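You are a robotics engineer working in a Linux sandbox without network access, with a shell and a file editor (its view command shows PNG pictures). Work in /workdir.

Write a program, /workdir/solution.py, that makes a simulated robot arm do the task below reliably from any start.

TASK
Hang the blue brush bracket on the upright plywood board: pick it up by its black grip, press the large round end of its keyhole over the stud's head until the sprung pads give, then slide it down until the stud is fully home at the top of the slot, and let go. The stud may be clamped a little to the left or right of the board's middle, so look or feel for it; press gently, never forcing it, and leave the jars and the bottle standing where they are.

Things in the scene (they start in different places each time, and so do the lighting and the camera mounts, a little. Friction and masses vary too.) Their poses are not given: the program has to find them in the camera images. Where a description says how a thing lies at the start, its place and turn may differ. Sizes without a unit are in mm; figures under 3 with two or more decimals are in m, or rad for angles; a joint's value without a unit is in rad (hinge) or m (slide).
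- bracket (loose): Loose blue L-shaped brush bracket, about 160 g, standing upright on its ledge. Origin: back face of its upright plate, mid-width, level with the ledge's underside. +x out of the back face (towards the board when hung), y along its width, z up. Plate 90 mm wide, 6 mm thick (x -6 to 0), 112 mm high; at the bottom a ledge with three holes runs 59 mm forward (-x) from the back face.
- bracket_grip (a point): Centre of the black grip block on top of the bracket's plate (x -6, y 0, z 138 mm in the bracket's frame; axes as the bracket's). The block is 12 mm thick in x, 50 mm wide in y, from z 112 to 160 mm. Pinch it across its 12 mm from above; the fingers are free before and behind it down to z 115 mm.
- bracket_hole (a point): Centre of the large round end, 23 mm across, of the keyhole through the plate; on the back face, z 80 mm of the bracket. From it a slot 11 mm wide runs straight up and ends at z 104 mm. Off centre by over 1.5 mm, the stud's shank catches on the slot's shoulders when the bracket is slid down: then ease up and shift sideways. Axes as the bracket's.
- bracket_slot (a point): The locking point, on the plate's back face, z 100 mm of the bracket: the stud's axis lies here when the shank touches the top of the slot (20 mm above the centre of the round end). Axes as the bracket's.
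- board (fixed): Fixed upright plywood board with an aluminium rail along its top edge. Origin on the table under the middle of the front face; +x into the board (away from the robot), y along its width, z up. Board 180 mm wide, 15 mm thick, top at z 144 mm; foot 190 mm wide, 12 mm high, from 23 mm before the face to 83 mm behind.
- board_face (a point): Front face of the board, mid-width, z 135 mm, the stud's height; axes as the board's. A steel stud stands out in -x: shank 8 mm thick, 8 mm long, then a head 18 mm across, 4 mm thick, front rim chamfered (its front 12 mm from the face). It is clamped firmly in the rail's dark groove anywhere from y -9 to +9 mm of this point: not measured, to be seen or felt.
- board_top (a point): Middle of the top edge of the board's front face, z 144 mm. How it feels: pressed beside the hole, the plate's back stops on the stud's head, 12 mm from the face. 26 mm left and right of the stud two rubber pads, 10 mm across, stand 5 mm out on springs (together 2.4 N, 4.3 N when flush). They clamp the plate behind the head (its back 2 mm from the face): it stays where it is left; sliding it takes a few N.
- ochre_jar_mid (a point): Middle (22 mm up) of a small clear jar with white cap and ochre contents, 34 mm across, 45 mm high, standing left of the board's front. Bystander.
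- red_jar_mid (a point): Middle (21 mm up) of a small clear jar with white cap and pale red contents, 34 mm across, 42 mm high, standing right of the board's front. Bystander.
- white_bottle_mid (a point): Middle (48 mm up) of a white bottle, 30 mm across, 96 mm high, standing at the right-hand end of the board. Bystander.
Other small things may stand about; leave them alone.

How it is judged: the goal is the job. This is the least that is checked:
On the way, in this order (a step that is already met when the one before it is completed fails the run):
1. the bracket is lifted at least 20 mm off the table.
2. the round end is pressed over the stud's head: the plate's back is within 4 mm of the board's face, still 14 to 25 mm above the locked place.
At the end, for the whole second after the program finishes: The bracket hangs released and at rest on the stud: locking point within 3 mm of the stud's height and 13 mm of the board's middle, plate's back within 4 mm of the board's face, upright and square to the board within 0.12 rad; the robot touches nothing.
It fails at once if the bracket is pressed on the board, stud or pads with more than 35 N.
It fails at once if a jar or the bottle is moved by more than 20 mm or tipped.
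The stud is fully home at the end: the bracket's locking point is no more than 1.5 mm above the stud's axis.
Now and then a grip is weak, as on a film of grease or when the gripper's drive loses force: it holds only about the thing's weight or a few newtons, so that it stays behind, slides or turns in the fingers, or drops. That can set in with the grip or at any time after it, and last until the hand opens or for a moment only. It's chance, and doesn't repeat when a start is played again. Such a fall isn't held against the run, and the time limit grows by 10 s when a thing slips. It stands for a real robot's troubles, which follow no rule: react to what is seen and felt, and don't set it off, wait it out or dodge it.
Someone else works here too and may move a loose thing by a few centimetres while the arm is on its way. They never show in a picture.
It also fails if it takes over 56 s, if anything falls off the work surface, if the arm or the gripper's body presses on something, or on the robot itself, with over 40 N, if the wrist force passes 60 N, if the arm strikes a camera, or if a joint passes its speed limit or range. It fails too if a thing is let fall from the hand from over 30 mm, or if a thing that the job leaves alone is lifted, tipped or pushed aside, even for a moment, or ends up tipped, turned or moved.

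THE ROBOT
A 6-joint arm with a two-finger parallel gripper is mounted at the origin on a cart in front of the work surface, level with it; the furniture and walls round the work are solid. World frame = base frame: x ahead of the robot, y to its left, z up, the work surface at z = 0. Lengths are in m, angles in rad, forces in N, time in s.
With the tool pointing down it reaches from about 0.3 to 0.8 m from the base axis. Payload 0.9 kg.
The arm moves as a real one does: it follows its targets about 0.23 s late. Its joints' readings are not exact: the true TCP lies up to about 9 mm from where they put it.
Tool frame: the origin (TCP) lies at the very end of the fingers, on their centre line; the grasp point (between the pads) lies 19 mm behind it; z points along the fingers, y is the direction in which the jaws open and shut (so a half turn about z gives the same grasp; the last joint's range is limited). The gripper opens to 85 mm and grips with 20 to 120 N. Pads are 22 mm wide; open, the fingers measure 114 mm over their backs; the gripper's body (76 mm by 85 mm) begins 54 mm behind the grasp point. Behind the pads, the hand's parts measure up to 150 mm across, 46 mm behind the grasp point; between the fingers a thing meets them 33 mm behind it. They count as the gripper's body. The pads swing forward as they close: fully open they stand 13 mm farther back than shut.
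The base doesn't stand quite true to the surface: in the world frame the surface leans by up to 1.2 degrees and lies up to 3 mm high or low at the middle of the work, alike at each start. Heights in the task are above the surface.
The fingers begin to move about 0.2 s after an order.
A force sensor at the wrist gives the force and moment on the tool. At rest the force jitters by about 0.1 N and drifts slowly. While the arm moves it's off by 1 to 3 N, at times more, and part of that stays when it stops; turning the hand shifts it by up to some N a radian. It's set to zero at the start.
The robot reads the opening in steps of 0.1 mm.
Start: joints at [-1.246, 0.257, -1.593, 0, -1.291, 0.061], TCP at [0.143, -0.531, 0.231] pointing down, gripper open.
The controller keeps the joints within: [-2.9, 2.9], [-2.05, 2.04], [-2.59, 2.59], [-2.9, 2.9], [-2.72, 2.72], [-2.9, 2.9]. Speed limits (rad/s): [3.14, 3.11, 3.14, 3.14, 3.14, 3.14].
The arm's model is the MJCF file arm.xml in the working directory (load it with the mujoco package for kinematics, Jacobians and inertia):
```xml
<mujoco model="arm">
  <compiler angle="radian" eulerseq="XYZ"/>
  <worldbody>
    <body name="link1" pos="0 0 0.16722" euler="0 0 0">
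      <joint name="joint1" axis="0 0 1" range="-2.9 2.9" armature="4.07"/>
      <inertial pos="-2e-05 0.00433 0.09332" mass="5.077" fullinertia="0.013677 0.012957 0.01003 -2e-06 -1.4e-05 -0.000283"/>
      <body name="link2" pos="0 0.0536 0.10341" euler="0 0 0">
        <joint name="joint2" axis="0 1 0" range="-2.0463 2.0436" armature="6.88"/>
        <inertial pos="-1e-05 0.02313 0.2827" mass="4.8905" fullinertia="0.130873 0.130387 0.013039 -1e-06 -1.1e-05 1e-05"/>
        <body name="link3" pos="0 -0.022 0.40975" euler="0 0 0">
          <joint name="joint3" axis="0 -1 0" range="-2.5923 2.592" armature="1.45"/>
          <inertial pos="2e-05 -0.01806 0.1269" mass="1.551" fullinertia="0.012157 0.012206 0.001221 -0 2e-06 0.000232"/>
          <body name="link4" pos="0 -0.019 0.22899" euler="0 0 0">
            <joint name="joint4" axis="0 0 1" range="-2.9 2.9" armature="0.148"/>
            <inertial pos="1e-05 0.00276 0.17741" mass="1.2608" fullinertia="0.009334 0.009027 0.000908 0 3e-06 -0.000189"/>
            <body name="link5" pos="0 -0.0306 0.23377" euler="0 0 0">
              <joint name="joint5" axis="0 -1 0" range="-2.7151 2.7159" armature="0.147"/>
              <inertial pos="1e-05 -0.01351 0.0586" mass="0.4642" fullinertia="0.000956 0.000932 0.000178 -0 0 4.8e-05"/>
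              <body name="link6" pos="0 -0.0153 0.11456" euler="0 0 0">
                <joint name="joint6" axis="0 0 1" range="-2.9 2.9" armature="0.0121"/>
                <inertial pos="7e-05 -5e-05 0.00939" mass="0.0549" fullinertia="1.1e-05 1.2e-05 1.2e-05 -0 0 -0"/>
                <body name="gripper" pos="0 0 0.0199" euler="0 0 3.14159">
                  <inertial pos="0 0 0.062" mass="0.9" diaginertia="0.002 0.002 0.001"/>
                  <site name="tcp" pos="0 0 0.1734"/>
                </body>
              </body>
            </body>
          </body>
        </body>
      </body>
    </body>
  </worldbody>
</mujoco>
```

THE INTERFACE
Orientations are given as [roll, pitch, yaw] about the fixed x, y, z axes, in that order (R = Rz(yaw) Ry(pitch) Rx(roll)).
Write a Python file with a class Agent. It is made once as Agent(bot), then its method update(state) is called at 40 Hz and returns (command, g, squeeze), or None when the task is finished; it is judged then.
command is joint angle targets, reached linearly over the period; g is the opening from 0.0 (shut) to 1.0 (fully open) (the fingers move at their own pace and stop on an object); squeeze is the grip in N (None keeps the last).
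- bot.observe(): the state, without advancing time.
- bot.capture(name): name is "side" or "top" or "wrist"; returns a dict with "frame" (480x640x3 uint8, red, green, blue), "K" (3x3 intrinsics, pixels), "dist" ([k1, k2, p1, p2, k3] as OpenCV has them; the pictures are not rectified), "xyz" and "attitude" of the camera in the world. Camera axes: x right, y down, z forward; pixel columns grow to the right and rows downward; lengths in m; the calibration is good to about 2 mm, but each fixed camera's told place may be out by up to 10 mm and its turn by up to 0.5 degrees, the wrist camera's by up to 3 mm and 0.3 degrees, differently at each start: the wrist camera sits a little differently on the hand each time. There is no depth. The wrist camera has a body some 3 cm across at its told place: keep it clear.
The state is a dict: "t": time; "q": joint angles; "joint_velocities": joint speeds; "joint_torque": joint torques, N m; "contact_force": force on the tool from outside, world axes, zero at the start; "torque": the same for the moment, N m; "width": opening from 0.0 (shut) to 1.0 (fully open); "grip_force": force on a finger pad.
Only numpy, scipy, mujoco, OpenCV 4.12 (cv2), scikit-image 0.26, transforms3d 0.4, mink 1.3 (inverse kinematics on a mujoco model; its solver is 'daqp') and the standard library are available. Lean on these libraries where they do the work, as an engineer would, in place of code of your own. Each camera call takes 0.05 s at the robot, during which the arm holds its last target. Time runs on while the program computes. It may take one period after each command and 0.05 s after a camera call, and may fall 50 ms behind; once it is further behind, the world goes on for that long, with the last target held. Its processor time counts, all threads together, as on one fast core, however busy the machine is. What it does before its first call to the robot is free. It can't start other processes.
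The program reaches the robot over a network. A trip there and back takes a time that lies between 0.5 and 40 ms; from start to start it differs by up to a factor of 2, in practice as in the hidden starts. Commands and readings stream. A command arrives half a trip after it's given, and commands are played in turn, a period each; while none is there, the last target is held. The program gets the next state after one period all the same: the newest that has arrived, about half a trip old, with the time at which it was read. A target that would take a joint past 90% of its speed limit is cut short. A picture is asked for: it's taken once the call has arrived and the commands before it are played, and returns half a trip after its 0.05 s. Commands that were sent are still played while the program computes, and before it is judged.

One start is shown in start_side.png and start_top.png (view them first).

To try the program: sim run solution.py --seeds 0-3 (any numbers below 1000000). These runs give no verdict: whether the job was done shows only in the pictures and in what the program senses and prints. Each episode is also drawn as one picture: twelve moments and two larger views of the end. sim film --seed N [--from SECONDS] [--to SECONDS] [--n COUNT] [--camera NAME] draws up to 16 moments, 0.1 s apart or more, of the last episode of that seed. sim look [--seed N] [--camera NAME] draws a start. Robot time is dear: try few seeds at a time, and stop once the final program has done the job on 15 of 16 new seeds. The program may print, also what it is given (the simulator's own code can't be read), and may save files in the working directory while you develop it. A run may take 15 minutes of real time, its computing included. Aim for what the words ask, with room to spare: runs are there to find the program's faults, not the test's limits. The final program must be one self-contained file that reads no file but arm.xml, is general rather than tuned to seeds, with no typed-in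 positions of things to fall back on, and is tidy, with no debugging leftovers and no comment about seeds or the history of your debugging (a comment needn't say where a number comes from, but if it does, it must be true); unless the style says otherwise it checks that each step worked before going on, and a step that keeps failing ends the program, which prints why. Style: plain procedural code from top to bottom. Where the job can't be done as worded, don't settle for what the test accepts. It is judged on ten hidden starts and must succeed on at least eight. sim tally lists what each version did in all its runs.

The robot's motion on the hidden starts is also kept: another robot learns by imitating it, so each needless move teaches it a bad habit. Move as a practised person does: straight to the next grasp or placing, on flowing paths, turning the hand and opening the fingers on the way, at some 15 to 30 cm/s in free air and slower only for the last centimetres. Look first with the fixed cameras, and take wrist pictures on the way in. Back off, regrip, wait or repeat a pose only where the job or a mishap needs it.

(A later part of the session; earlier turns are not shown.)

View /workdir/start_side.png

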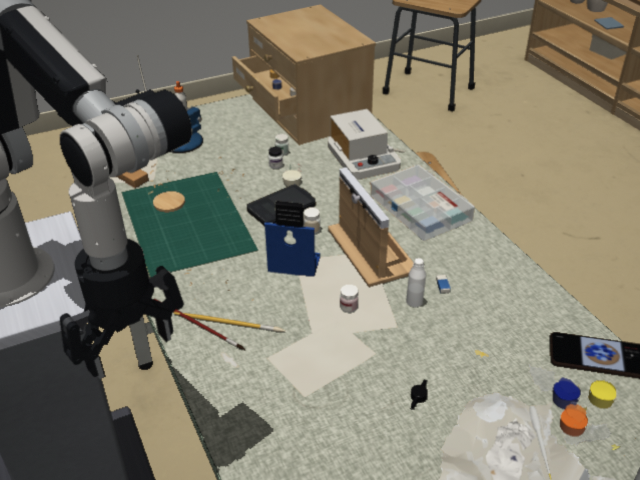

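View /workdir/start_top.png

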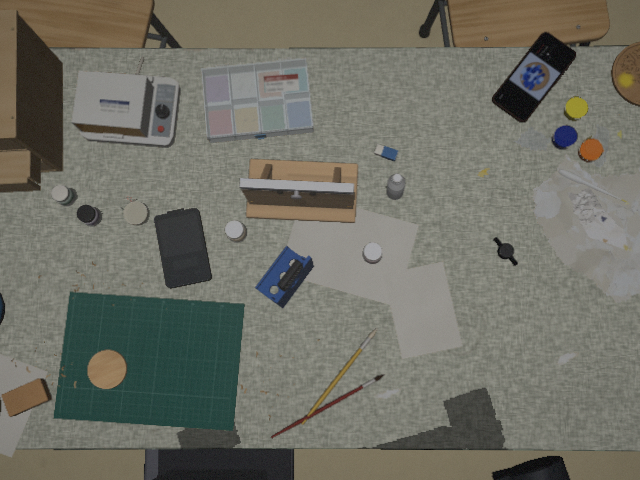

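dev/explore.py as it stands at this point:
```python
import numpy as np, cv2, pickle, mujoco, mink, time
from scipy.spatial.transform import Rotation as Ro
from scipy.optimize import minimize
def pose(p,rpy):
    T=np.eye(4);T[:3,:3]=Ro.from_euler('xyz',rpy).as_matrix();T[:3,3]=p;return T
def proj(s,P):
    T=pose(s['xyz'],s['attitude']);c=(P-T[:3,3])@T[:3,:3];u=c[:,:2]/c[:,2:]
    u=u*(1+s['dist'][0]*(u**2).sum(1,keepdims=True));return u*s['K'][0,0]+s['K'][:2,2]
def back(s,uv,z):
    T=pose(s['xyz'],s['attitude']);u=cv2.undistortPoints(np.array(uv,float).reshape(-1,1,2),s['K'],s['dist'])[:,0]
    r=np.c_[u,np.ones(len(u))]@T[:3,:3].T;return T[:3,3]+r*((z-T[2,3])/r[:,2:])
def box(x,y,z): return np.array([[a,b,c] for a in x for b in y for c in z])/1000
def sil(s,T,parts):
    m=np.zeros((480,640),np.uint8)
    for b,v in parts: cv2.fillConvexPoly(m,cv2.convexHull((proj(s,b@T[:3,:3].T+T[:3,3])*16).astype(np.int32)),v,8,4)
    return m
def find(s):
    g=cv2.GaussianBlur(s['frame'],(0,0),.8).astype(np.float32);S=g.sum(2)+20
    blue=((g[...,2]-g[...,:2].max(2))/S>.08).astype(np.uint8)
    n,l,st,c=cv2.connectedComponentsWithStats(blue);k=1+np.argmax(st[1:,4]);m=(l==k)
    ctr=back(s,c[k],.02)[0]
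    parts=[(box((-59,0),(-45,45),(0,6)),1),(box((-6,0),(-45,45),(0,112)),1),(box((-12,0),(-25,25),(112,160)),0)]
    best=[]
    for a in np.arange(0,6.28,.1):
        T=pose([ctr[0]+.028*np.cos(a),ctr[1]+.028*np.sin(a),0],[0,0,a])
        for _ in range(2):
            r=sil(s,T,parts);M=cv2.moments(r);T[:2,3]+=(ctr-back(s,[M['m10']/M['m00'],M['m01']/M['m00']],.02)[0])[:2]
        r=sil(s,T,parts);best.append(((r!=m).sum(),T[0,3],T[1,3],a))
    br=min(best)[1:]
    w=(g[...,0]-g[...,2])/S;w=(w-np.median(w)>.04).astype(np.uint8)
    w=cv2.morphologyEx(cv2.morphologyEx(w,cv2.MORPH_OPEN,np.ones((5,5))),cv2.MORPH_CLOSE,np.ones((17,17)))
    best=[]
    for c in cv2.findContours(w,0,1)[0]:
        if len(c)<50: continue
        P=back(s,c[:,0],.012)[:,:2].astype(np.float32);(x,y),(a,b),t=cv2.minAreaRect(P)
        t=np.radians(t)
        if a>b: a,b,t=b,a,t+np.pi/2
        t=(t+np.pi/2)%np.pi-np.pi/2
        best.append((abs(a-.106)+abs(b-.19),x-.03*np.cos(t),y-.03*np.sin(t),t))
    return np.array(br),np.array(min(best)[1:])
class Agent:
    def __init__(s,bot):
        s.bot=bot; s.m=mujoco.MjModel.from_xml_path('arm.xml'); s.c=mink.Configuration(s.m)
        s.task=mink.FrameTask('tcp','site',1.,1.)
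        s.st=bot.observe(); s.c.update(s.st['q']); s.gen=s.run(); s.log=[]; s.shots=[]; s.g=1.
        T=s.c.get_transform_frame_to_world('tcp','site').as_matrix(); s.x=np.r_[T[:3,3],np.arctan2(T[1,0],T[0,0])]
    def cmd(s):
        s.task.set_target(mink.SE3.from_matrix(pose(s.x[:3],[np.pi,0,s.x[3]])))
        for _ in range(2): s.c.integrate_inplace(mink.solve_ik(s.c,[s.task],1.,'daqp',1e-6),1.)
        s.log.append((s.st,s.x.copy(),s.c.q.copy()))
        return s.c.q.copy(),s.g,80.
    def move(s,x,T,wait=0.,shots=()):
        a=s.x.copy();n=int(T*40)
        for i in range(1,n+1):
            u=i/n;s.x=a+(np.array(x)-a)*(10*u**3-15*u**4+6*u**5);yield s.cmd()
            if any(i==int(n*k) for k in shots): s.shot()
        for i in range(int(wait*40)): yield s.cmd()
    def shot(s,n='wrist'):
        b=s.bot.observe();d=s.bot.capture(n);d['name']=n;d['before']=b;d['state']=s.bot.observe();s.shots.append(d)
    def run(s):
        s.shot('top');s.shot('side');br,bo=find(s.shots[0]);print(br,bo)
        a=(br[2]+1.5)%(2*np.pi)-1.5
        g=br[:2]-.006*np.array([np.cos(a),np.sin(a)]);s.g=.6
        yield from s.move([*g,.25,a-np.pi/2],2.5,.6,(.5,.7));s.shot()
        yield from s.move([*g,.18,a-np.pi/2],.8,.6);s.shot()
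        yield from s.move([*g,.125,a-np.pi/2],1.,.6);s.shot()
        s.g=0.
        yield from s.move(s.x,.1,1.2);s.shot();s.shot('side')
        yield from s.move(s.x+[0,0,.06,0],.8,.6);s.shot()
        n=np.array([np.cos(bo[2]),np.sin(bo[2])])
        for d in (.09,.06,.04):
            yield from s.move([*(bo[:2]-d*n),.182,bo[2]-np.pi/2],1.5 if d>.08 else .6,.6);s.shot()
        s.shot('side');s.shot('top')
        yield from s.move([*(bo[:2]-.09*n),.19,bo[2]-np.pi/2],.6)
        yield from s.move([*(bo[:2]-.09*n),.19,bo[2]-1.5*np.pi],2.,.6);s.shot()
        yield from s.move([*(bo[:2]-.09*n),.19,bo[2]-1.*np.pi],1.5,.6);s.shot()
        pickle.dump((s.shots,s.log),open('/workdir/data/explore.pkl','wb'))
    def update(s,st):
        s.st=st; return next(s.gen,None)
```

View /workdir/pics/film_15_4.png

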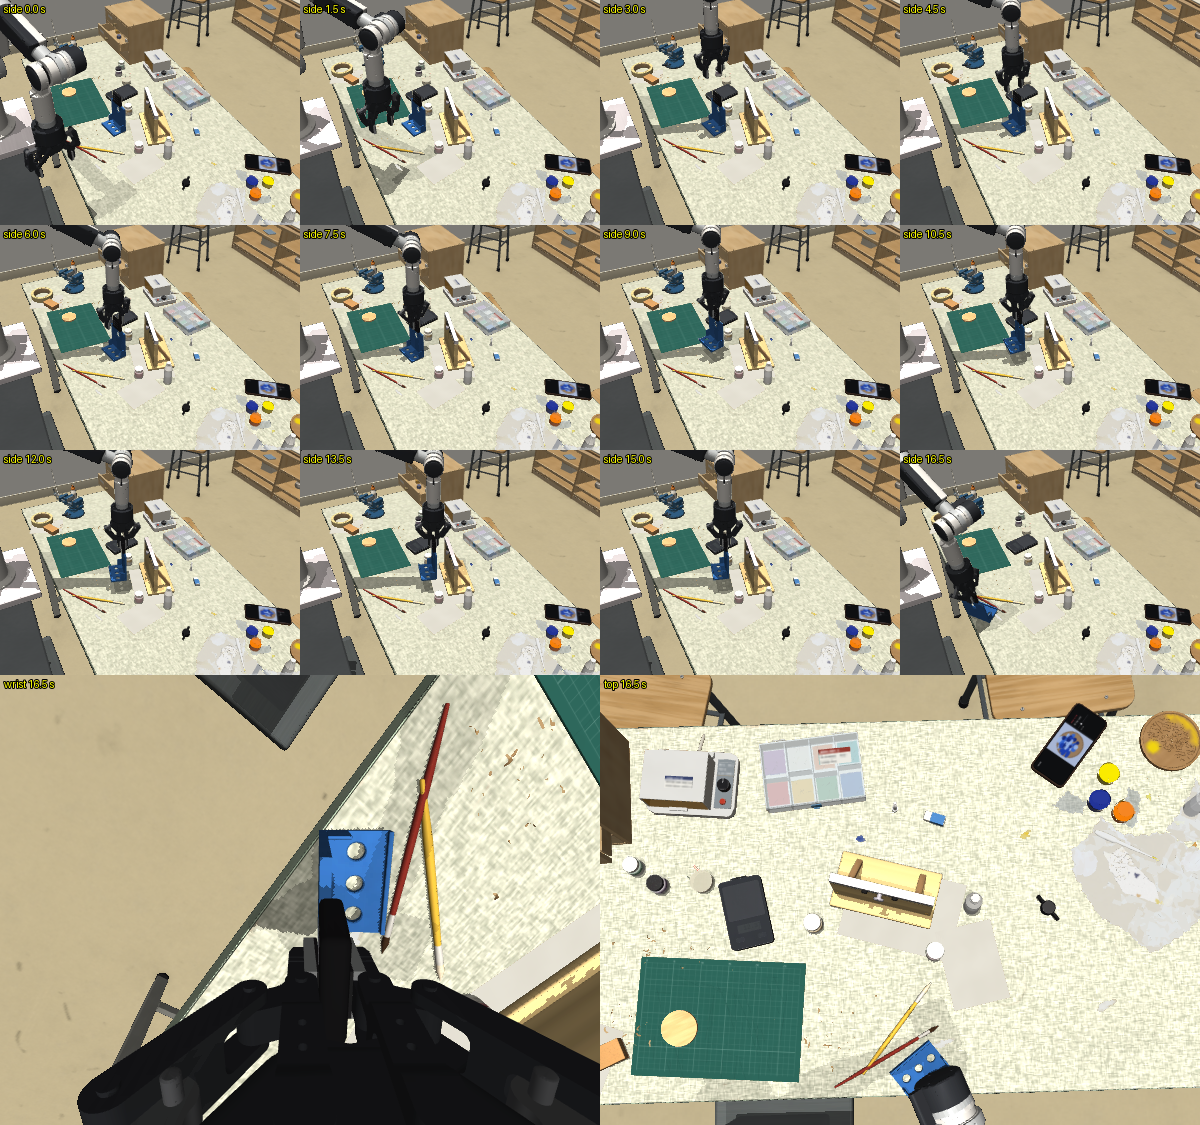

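```bash
cd /workdir; sed -i 's/bo\[2\]-1.5\*np.pi\],2.,.6)/bo[2]],1.5,.6)/; s/bo\[2\]-1.\*np.pi\],1.5,.6);s.shot()/bo[2]+np.pi\/2],1.5,.6);s.shot()\n        yield from s.move([*(bo[:2]-.045*n),.182,bo[2]+np.pi\/2],.7,.6);s.shot()/' dev/explore.py; sim run dev/explore.py --seeds 4; python -c "
import pickle,cv2,numpy as np
S,L=pickle.load(open('data/explore.pkl','rb'))
W=[s['frame'][...,::-1] for s in S if s['name']=='wrist'];print(len(W))
for s in S: print(s['name'],s['before']['t'],s['state']['t'],s['state']['width']*85,s['state']['contact_force'].round(2),s['state']['grip_force'])
cv2.imwrite('/tmp/a.png',np.vstack([np.hstack(W[0:3]),np.hstack(W[3:6])]))
cv2.imwrite('/tmp/b.png',np.vstack([np.hstack(W[7:10]),np.hstack(W[10:13])]))
"
```

View /tmp/a.png

View /tmp/b.png

```text
seed 4: ran (21.95 s, 0.08 s of it while the program computed)
  peaks (forces smoothed over 0.04 s; joint_speed as a share of its limit): {'wrist_N': 9.3, 'joint_speed': 0.55}
  printed:
    [ 0.45239993 -0.19918351  0.2       ] [ 0.54315725 -0.27495719 -0.2702484 ]
seed 4 drawn, picture: /workdir/pics/film_16_4.png
1 run
13
top 0.0 0.0583 85.00696721311475 [-0.01  0.03  0.07] 0.0
side 0.0583 0.125 85.00696721311475 [0.14 0.13 0.04] 0.0
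wrist 1.4583 1.5167 51.062704918032786 [ 0.33 -0.49 -1.55] 0.0
wrist 2.0167 2.0833 51.062704918032786 [0.85 0.65 0.66] 0.0
wrist 3.4333 3.5 51.062704918032786 [0.76 0.33 0.21] 0.0
wrist 4.9 4.9667 51.062704918032786 [0.23 0.54 0.2 ] 0.0
wrist 6.5667 6.6333 51.062704918032786 [ 0.13 -0.16  0.58] 0.0
wrist 7.9333 7.9917 11.704918032786884 [ 0.43  0.28 -0.54] 15.35917729139328
side 7.9917 8.0583 11.704918032786884 [ 0.56  0.26 -0.63] 15.359719097614288
wrist 9.4583 9.525 0.0 [0.3  0.17 0.32] 0.0
wrist 11.625 11.6917 0.0 [-0.28  2.18  0.06] 0.0
wrist 12.8917 12.9583 0.0 [-0.49  1.74  0.11] 0.0
wrist 14.1583 14.2167 0.0 [-0.15  1.9   0.1 ] 0.0
side 14.2167 14.2833 0.0 [-0.02  1.85  0.13] 0.0
top 14.2833 14.35 0.0 [0.02 1.94 0.14] 0.0
wrist 17.05 17.1167 0.0 [ 2.65 -1.39  0.17] 0.0
wrist 19.2167 19.2833 0.0 [ 6.32  2.04 -0.22] 0.0
wrist 20.5833 20.6417 0.0 [6.42 2.43 0.19] 0.0
```

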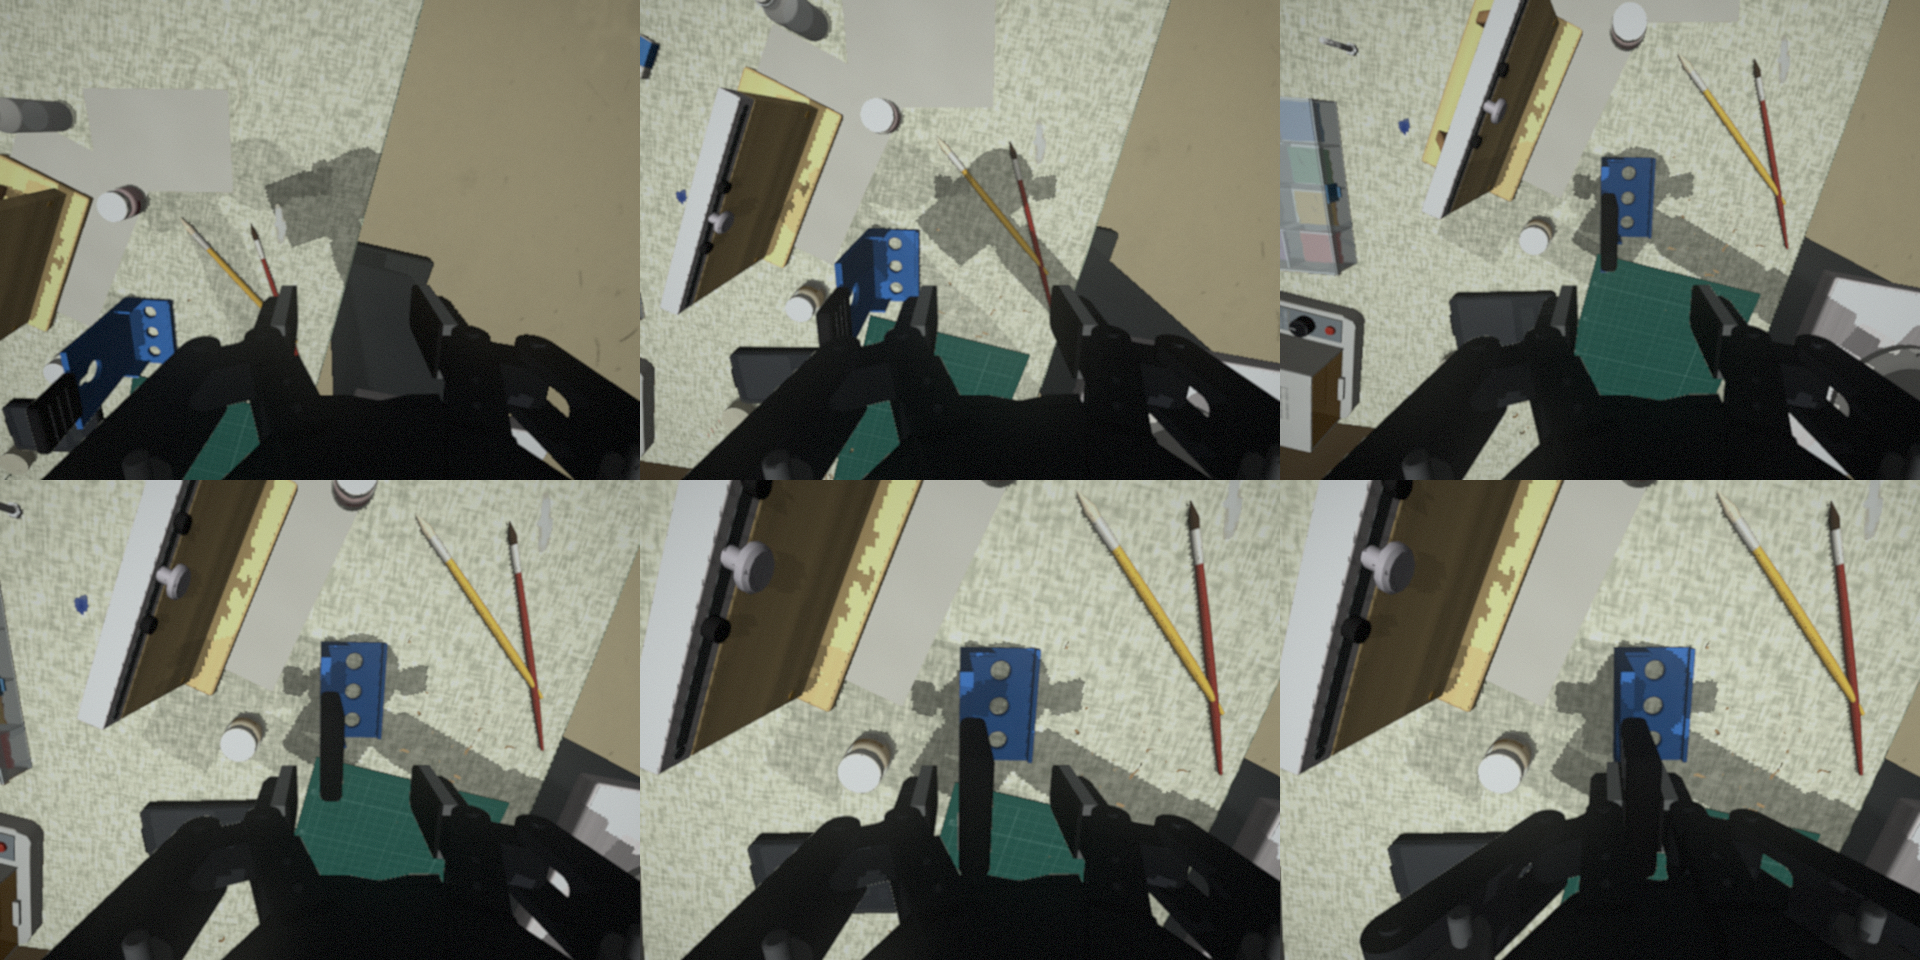

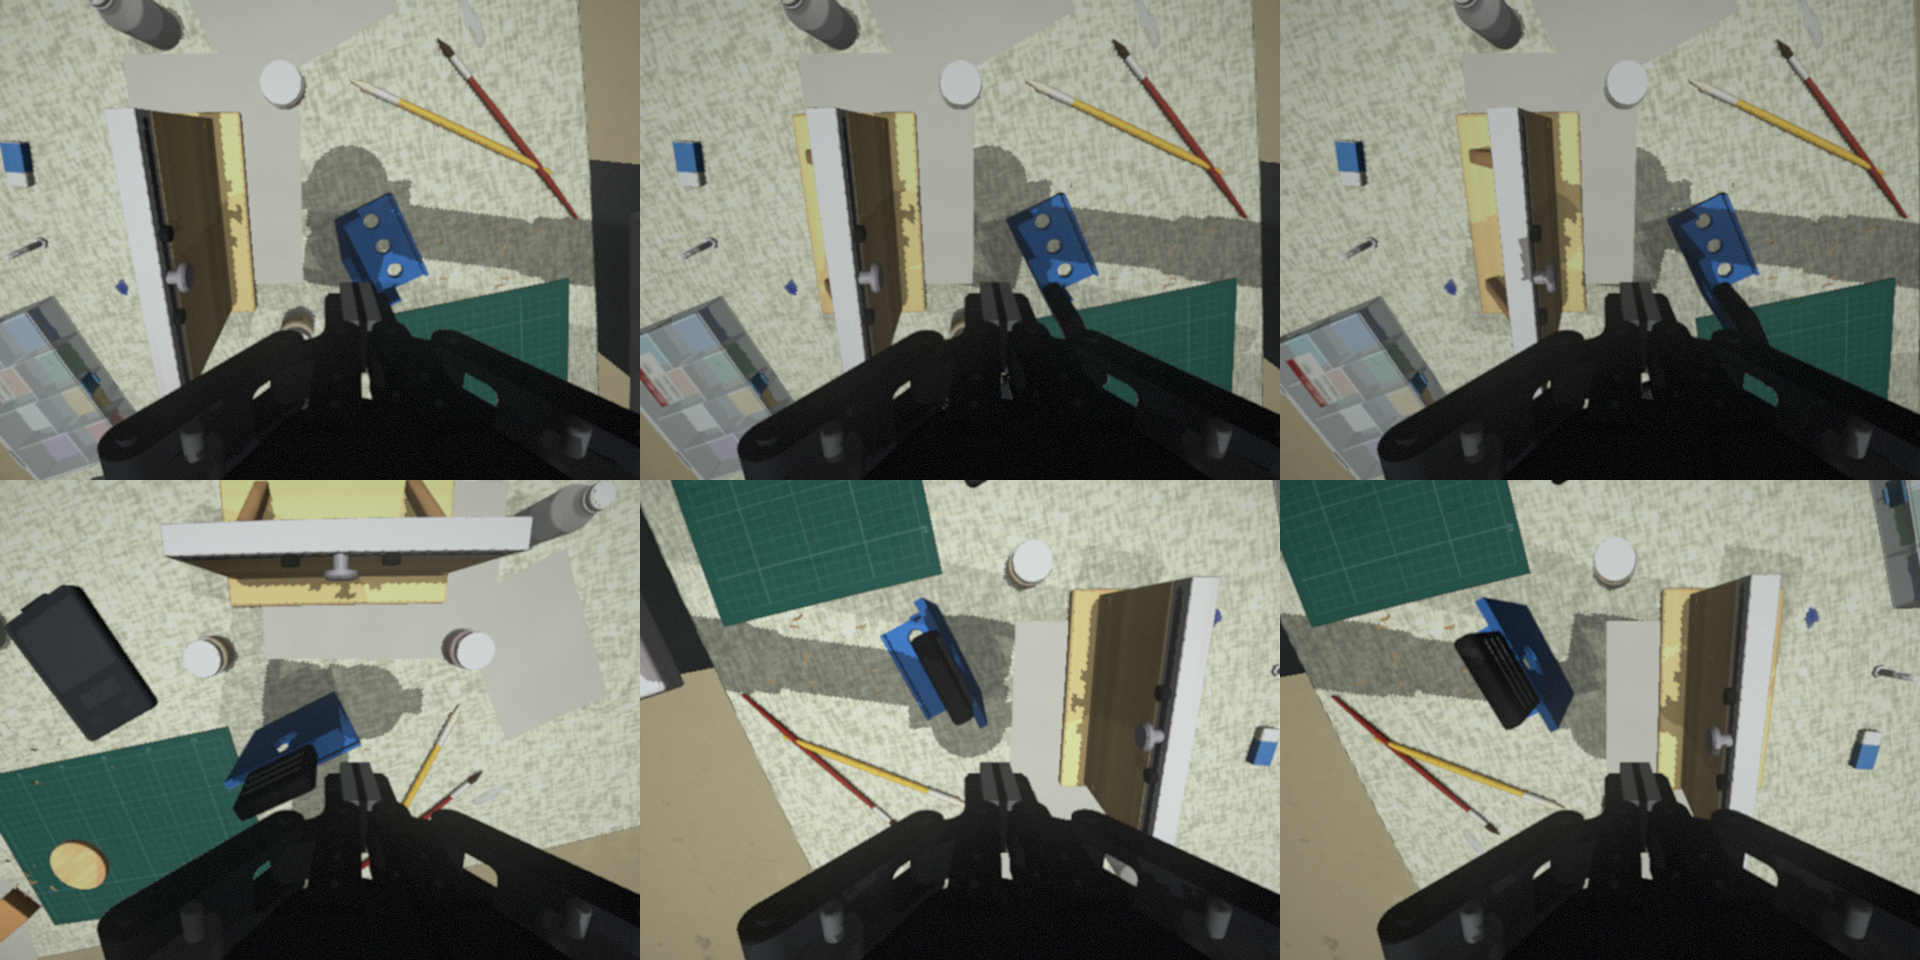

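```bash
cd /workdir; python -c "
import pickle,cv2,numpy as np
S,L=pickle.load(open('data/explore.pkl','rb'))
W=[s['frame'][...,::-1] for s in S if s['name']=='wrist']
def c(i,x,y,n=160): return cv2.resize((255*(W[i][y:y+n,x:x+n]/255)**.6).astype(np.uint8),(640,640),interpolation=cv2.INTER_CUBIC)
cv2.imwrite('/tmp/a.png',np.vstack([np.hstack([c(0,30,285),c(1,160,205),c(4,280,150)]),np.hstack([c(10,215,190),c(11,220,105),c(7,300,170)])]))
cv2.imwrite('/tmp/b.png',np.vstack([np.hstack([c(4,30,10),c(4,0,150),c(7,100,90)]),np.hstack([c(10,260,10),c(9,170,190),c(12,370,80)])]))
for st,x,q in L[255:380:3]: print(round(st['t'],2),round(st['width']*85,1),round(st['grip_force'],1),st['contact_force'].round(1),x.round(3))
"
```

View /tmp/a.png

View /tmp/b.png

```text
6.91 43.9 0.0 [0.3 0.1 0.4] [ 0.447 -0.2    0.125 -1.371]
6.98 32.8 0.0 [ 0.5 -0.1  0.5] [ 0.447 -0.2    0.125 -1.371]
7.06 21.7 0.3 [1.2 0.1 1.4] [ 0.447 -0.2    0.125 -1.371]
7.13 11.1 74.6 [3.1 0.9 3.6] [ 0.447 -0.2    0.125 -1.371]
7.21 11.1 79.7 [ 0.9 -0.4  9.4] [ 0.447 -0.2    0.125 -1.371]
7.28 11.1 79.7 [ 1.  -0.3  9.5] [ 0.447 -0.2    0.125 -1.371]
7.36 11.1 78.8 [ 1.1 -0.1  3.1] [ 0.447 -0.2    0.125 -1.371]
7.43 11.7 17.8 [ 0.4  0.4 -0.3] [ 0.447 -0.2    0.125 -1.371]
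7.51 11.7 15.5 [ 0.5  0.4 -0.7] [ 0.447 -0.2    0.125 -1.371]
7.58 11.7 15.4 [ 0.4  0.3 -0.6] [ 0.447 -0.2    0.125 -1.371]
7.66 11.7 15.4 [ 0.5  0.3 -0.3] [ 0.447 -0.2    0.125 -1.371]
7.73 11.7 15.4 [ 0.5  0.2 -0.5] [ 0.447 -0.2    0.125 -1.371]
7.81 11.7 15.4 [ 0.4  0.2 -0.6] [ 0.447 -0.2    0.125 -1.371]
7.88 11.7 15.4 [ 0.7  0.1 -0.6] [ 0.447 -0.2    0.125 -1.371]
8.08 11.7 15.4 [ 0.5  0.2 -0.5] [ 0.447 -0.2    0.125 -1.371]
8.16 11.7 15.4 [ 0.5  0.3 -0.6] [ 0.447 -0.2    0.127 -1.371]
8.23 11.7 15.4 [ 0.5  0.2 -0.6] [ 0.447 -0.2    0.131 -1.371]
8.31 11.7 15.4 [ 0.8  0.1 -0.7] [ 0.447 -0.2    0.139 -1.371]
8.38 11.7 15.3 [ 0.2  0.3 -2. ] [ 0.447 -0.2    0.148 -1.371]
8.46 11.7 15.3 [-1.   0.9 -2.2] [ 0.447 -0.2    0.159 -1.371]
8.53 11.7 12.3 [-1.6 -0.1 -2.2] [ 0.447 -0.2    0.168 -1.371]
8.61 11.7 8.9 [-0.2 -0.5 -1.5] [ 0.447 -0.2    0.177 -1.371]
8.68 11.6 12.8 [ 0.5  0.5 -1.6] [ 0.447 -0.2    0.182 -1.371]
8.76 11.3 14.9 [ 0.6  1.1 -1.7] [ 0.447 -0.2    0.185 -1.371]
8.83 3.1 0.0 [ 0.3  1.  -0.1] [ 0.447 -0.2    0.185 -1.371]
8.91 0.0 0.0 [0.6 0.9 0.5] [ 0.447 -0.2    0.185 -1.371]
8.98 0.0 0.0 [ 0.8  0.7 -0.3] [ 0.447 -0.2    0.185 -1.371]
9.06 0.0 0.0 [0.2 0.4 0.4] [ 0.447 -0.2    0.185 -1.371]
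9.13 0.0 0.0 [0.5 0.4 0.7] [ 0.447 -0.2    0.185 -1.371]
9.21 0.0 0.0 [0.2 0.8 0.7] [ 0.447 -0.2    0.185 -1.371]
9.28 0.0 0.0 [ 0.4  0.3 -0.3] [ 0.447 -0.2    0.185 -1.371]
9.36 0.0 0.0 [0.3 0.3 0.3] [ 0.447 -0.2    0.185 -1.371]
9.43 0.0 0.0 [-0.1  0.7  0. ] [ 0.447 -0.2    0.185 -1.371]
9.57 0.0 0.0 [0.2 0.1 0.4] [ 0.447 -0.2    0.185 -1.371]
9.65 0.0 0.0 [0.3 0.1 0.3] [ 0.447 -0.201  0.185 -1.375]
9.72 0.0 0.0 [0.3 0.3 0. ] [ 0.447 -0.202  0.185 -1.383]
9.8 0.0 0.0 [ 0.5 -0.2  0.2] [ 0.447 -0.203  0.185 -1.398]
9.88 0.0 0.0 [-0.1  0.1  0.3] [ 0.448 -0.206  0.185 -1.419]
9.95 0.0 0.0 [ 0.1  0.1 -0.1] [ 0.448 -0.209  0.185 -1.447]
10.03 0.0 0.0 [-0.6  0.3  0.4] [ 0.449 -0.212  0.184 -1.481]
10.1 0.0 0.0 [-0.3  1.1 -0.3] [ 0.45  -0.216  0.184 -1.52 ]
10.18 0.0 0.0 [-0.   0.7  0.5] [ 0.451 -0.221  0.184 -1.562]
```

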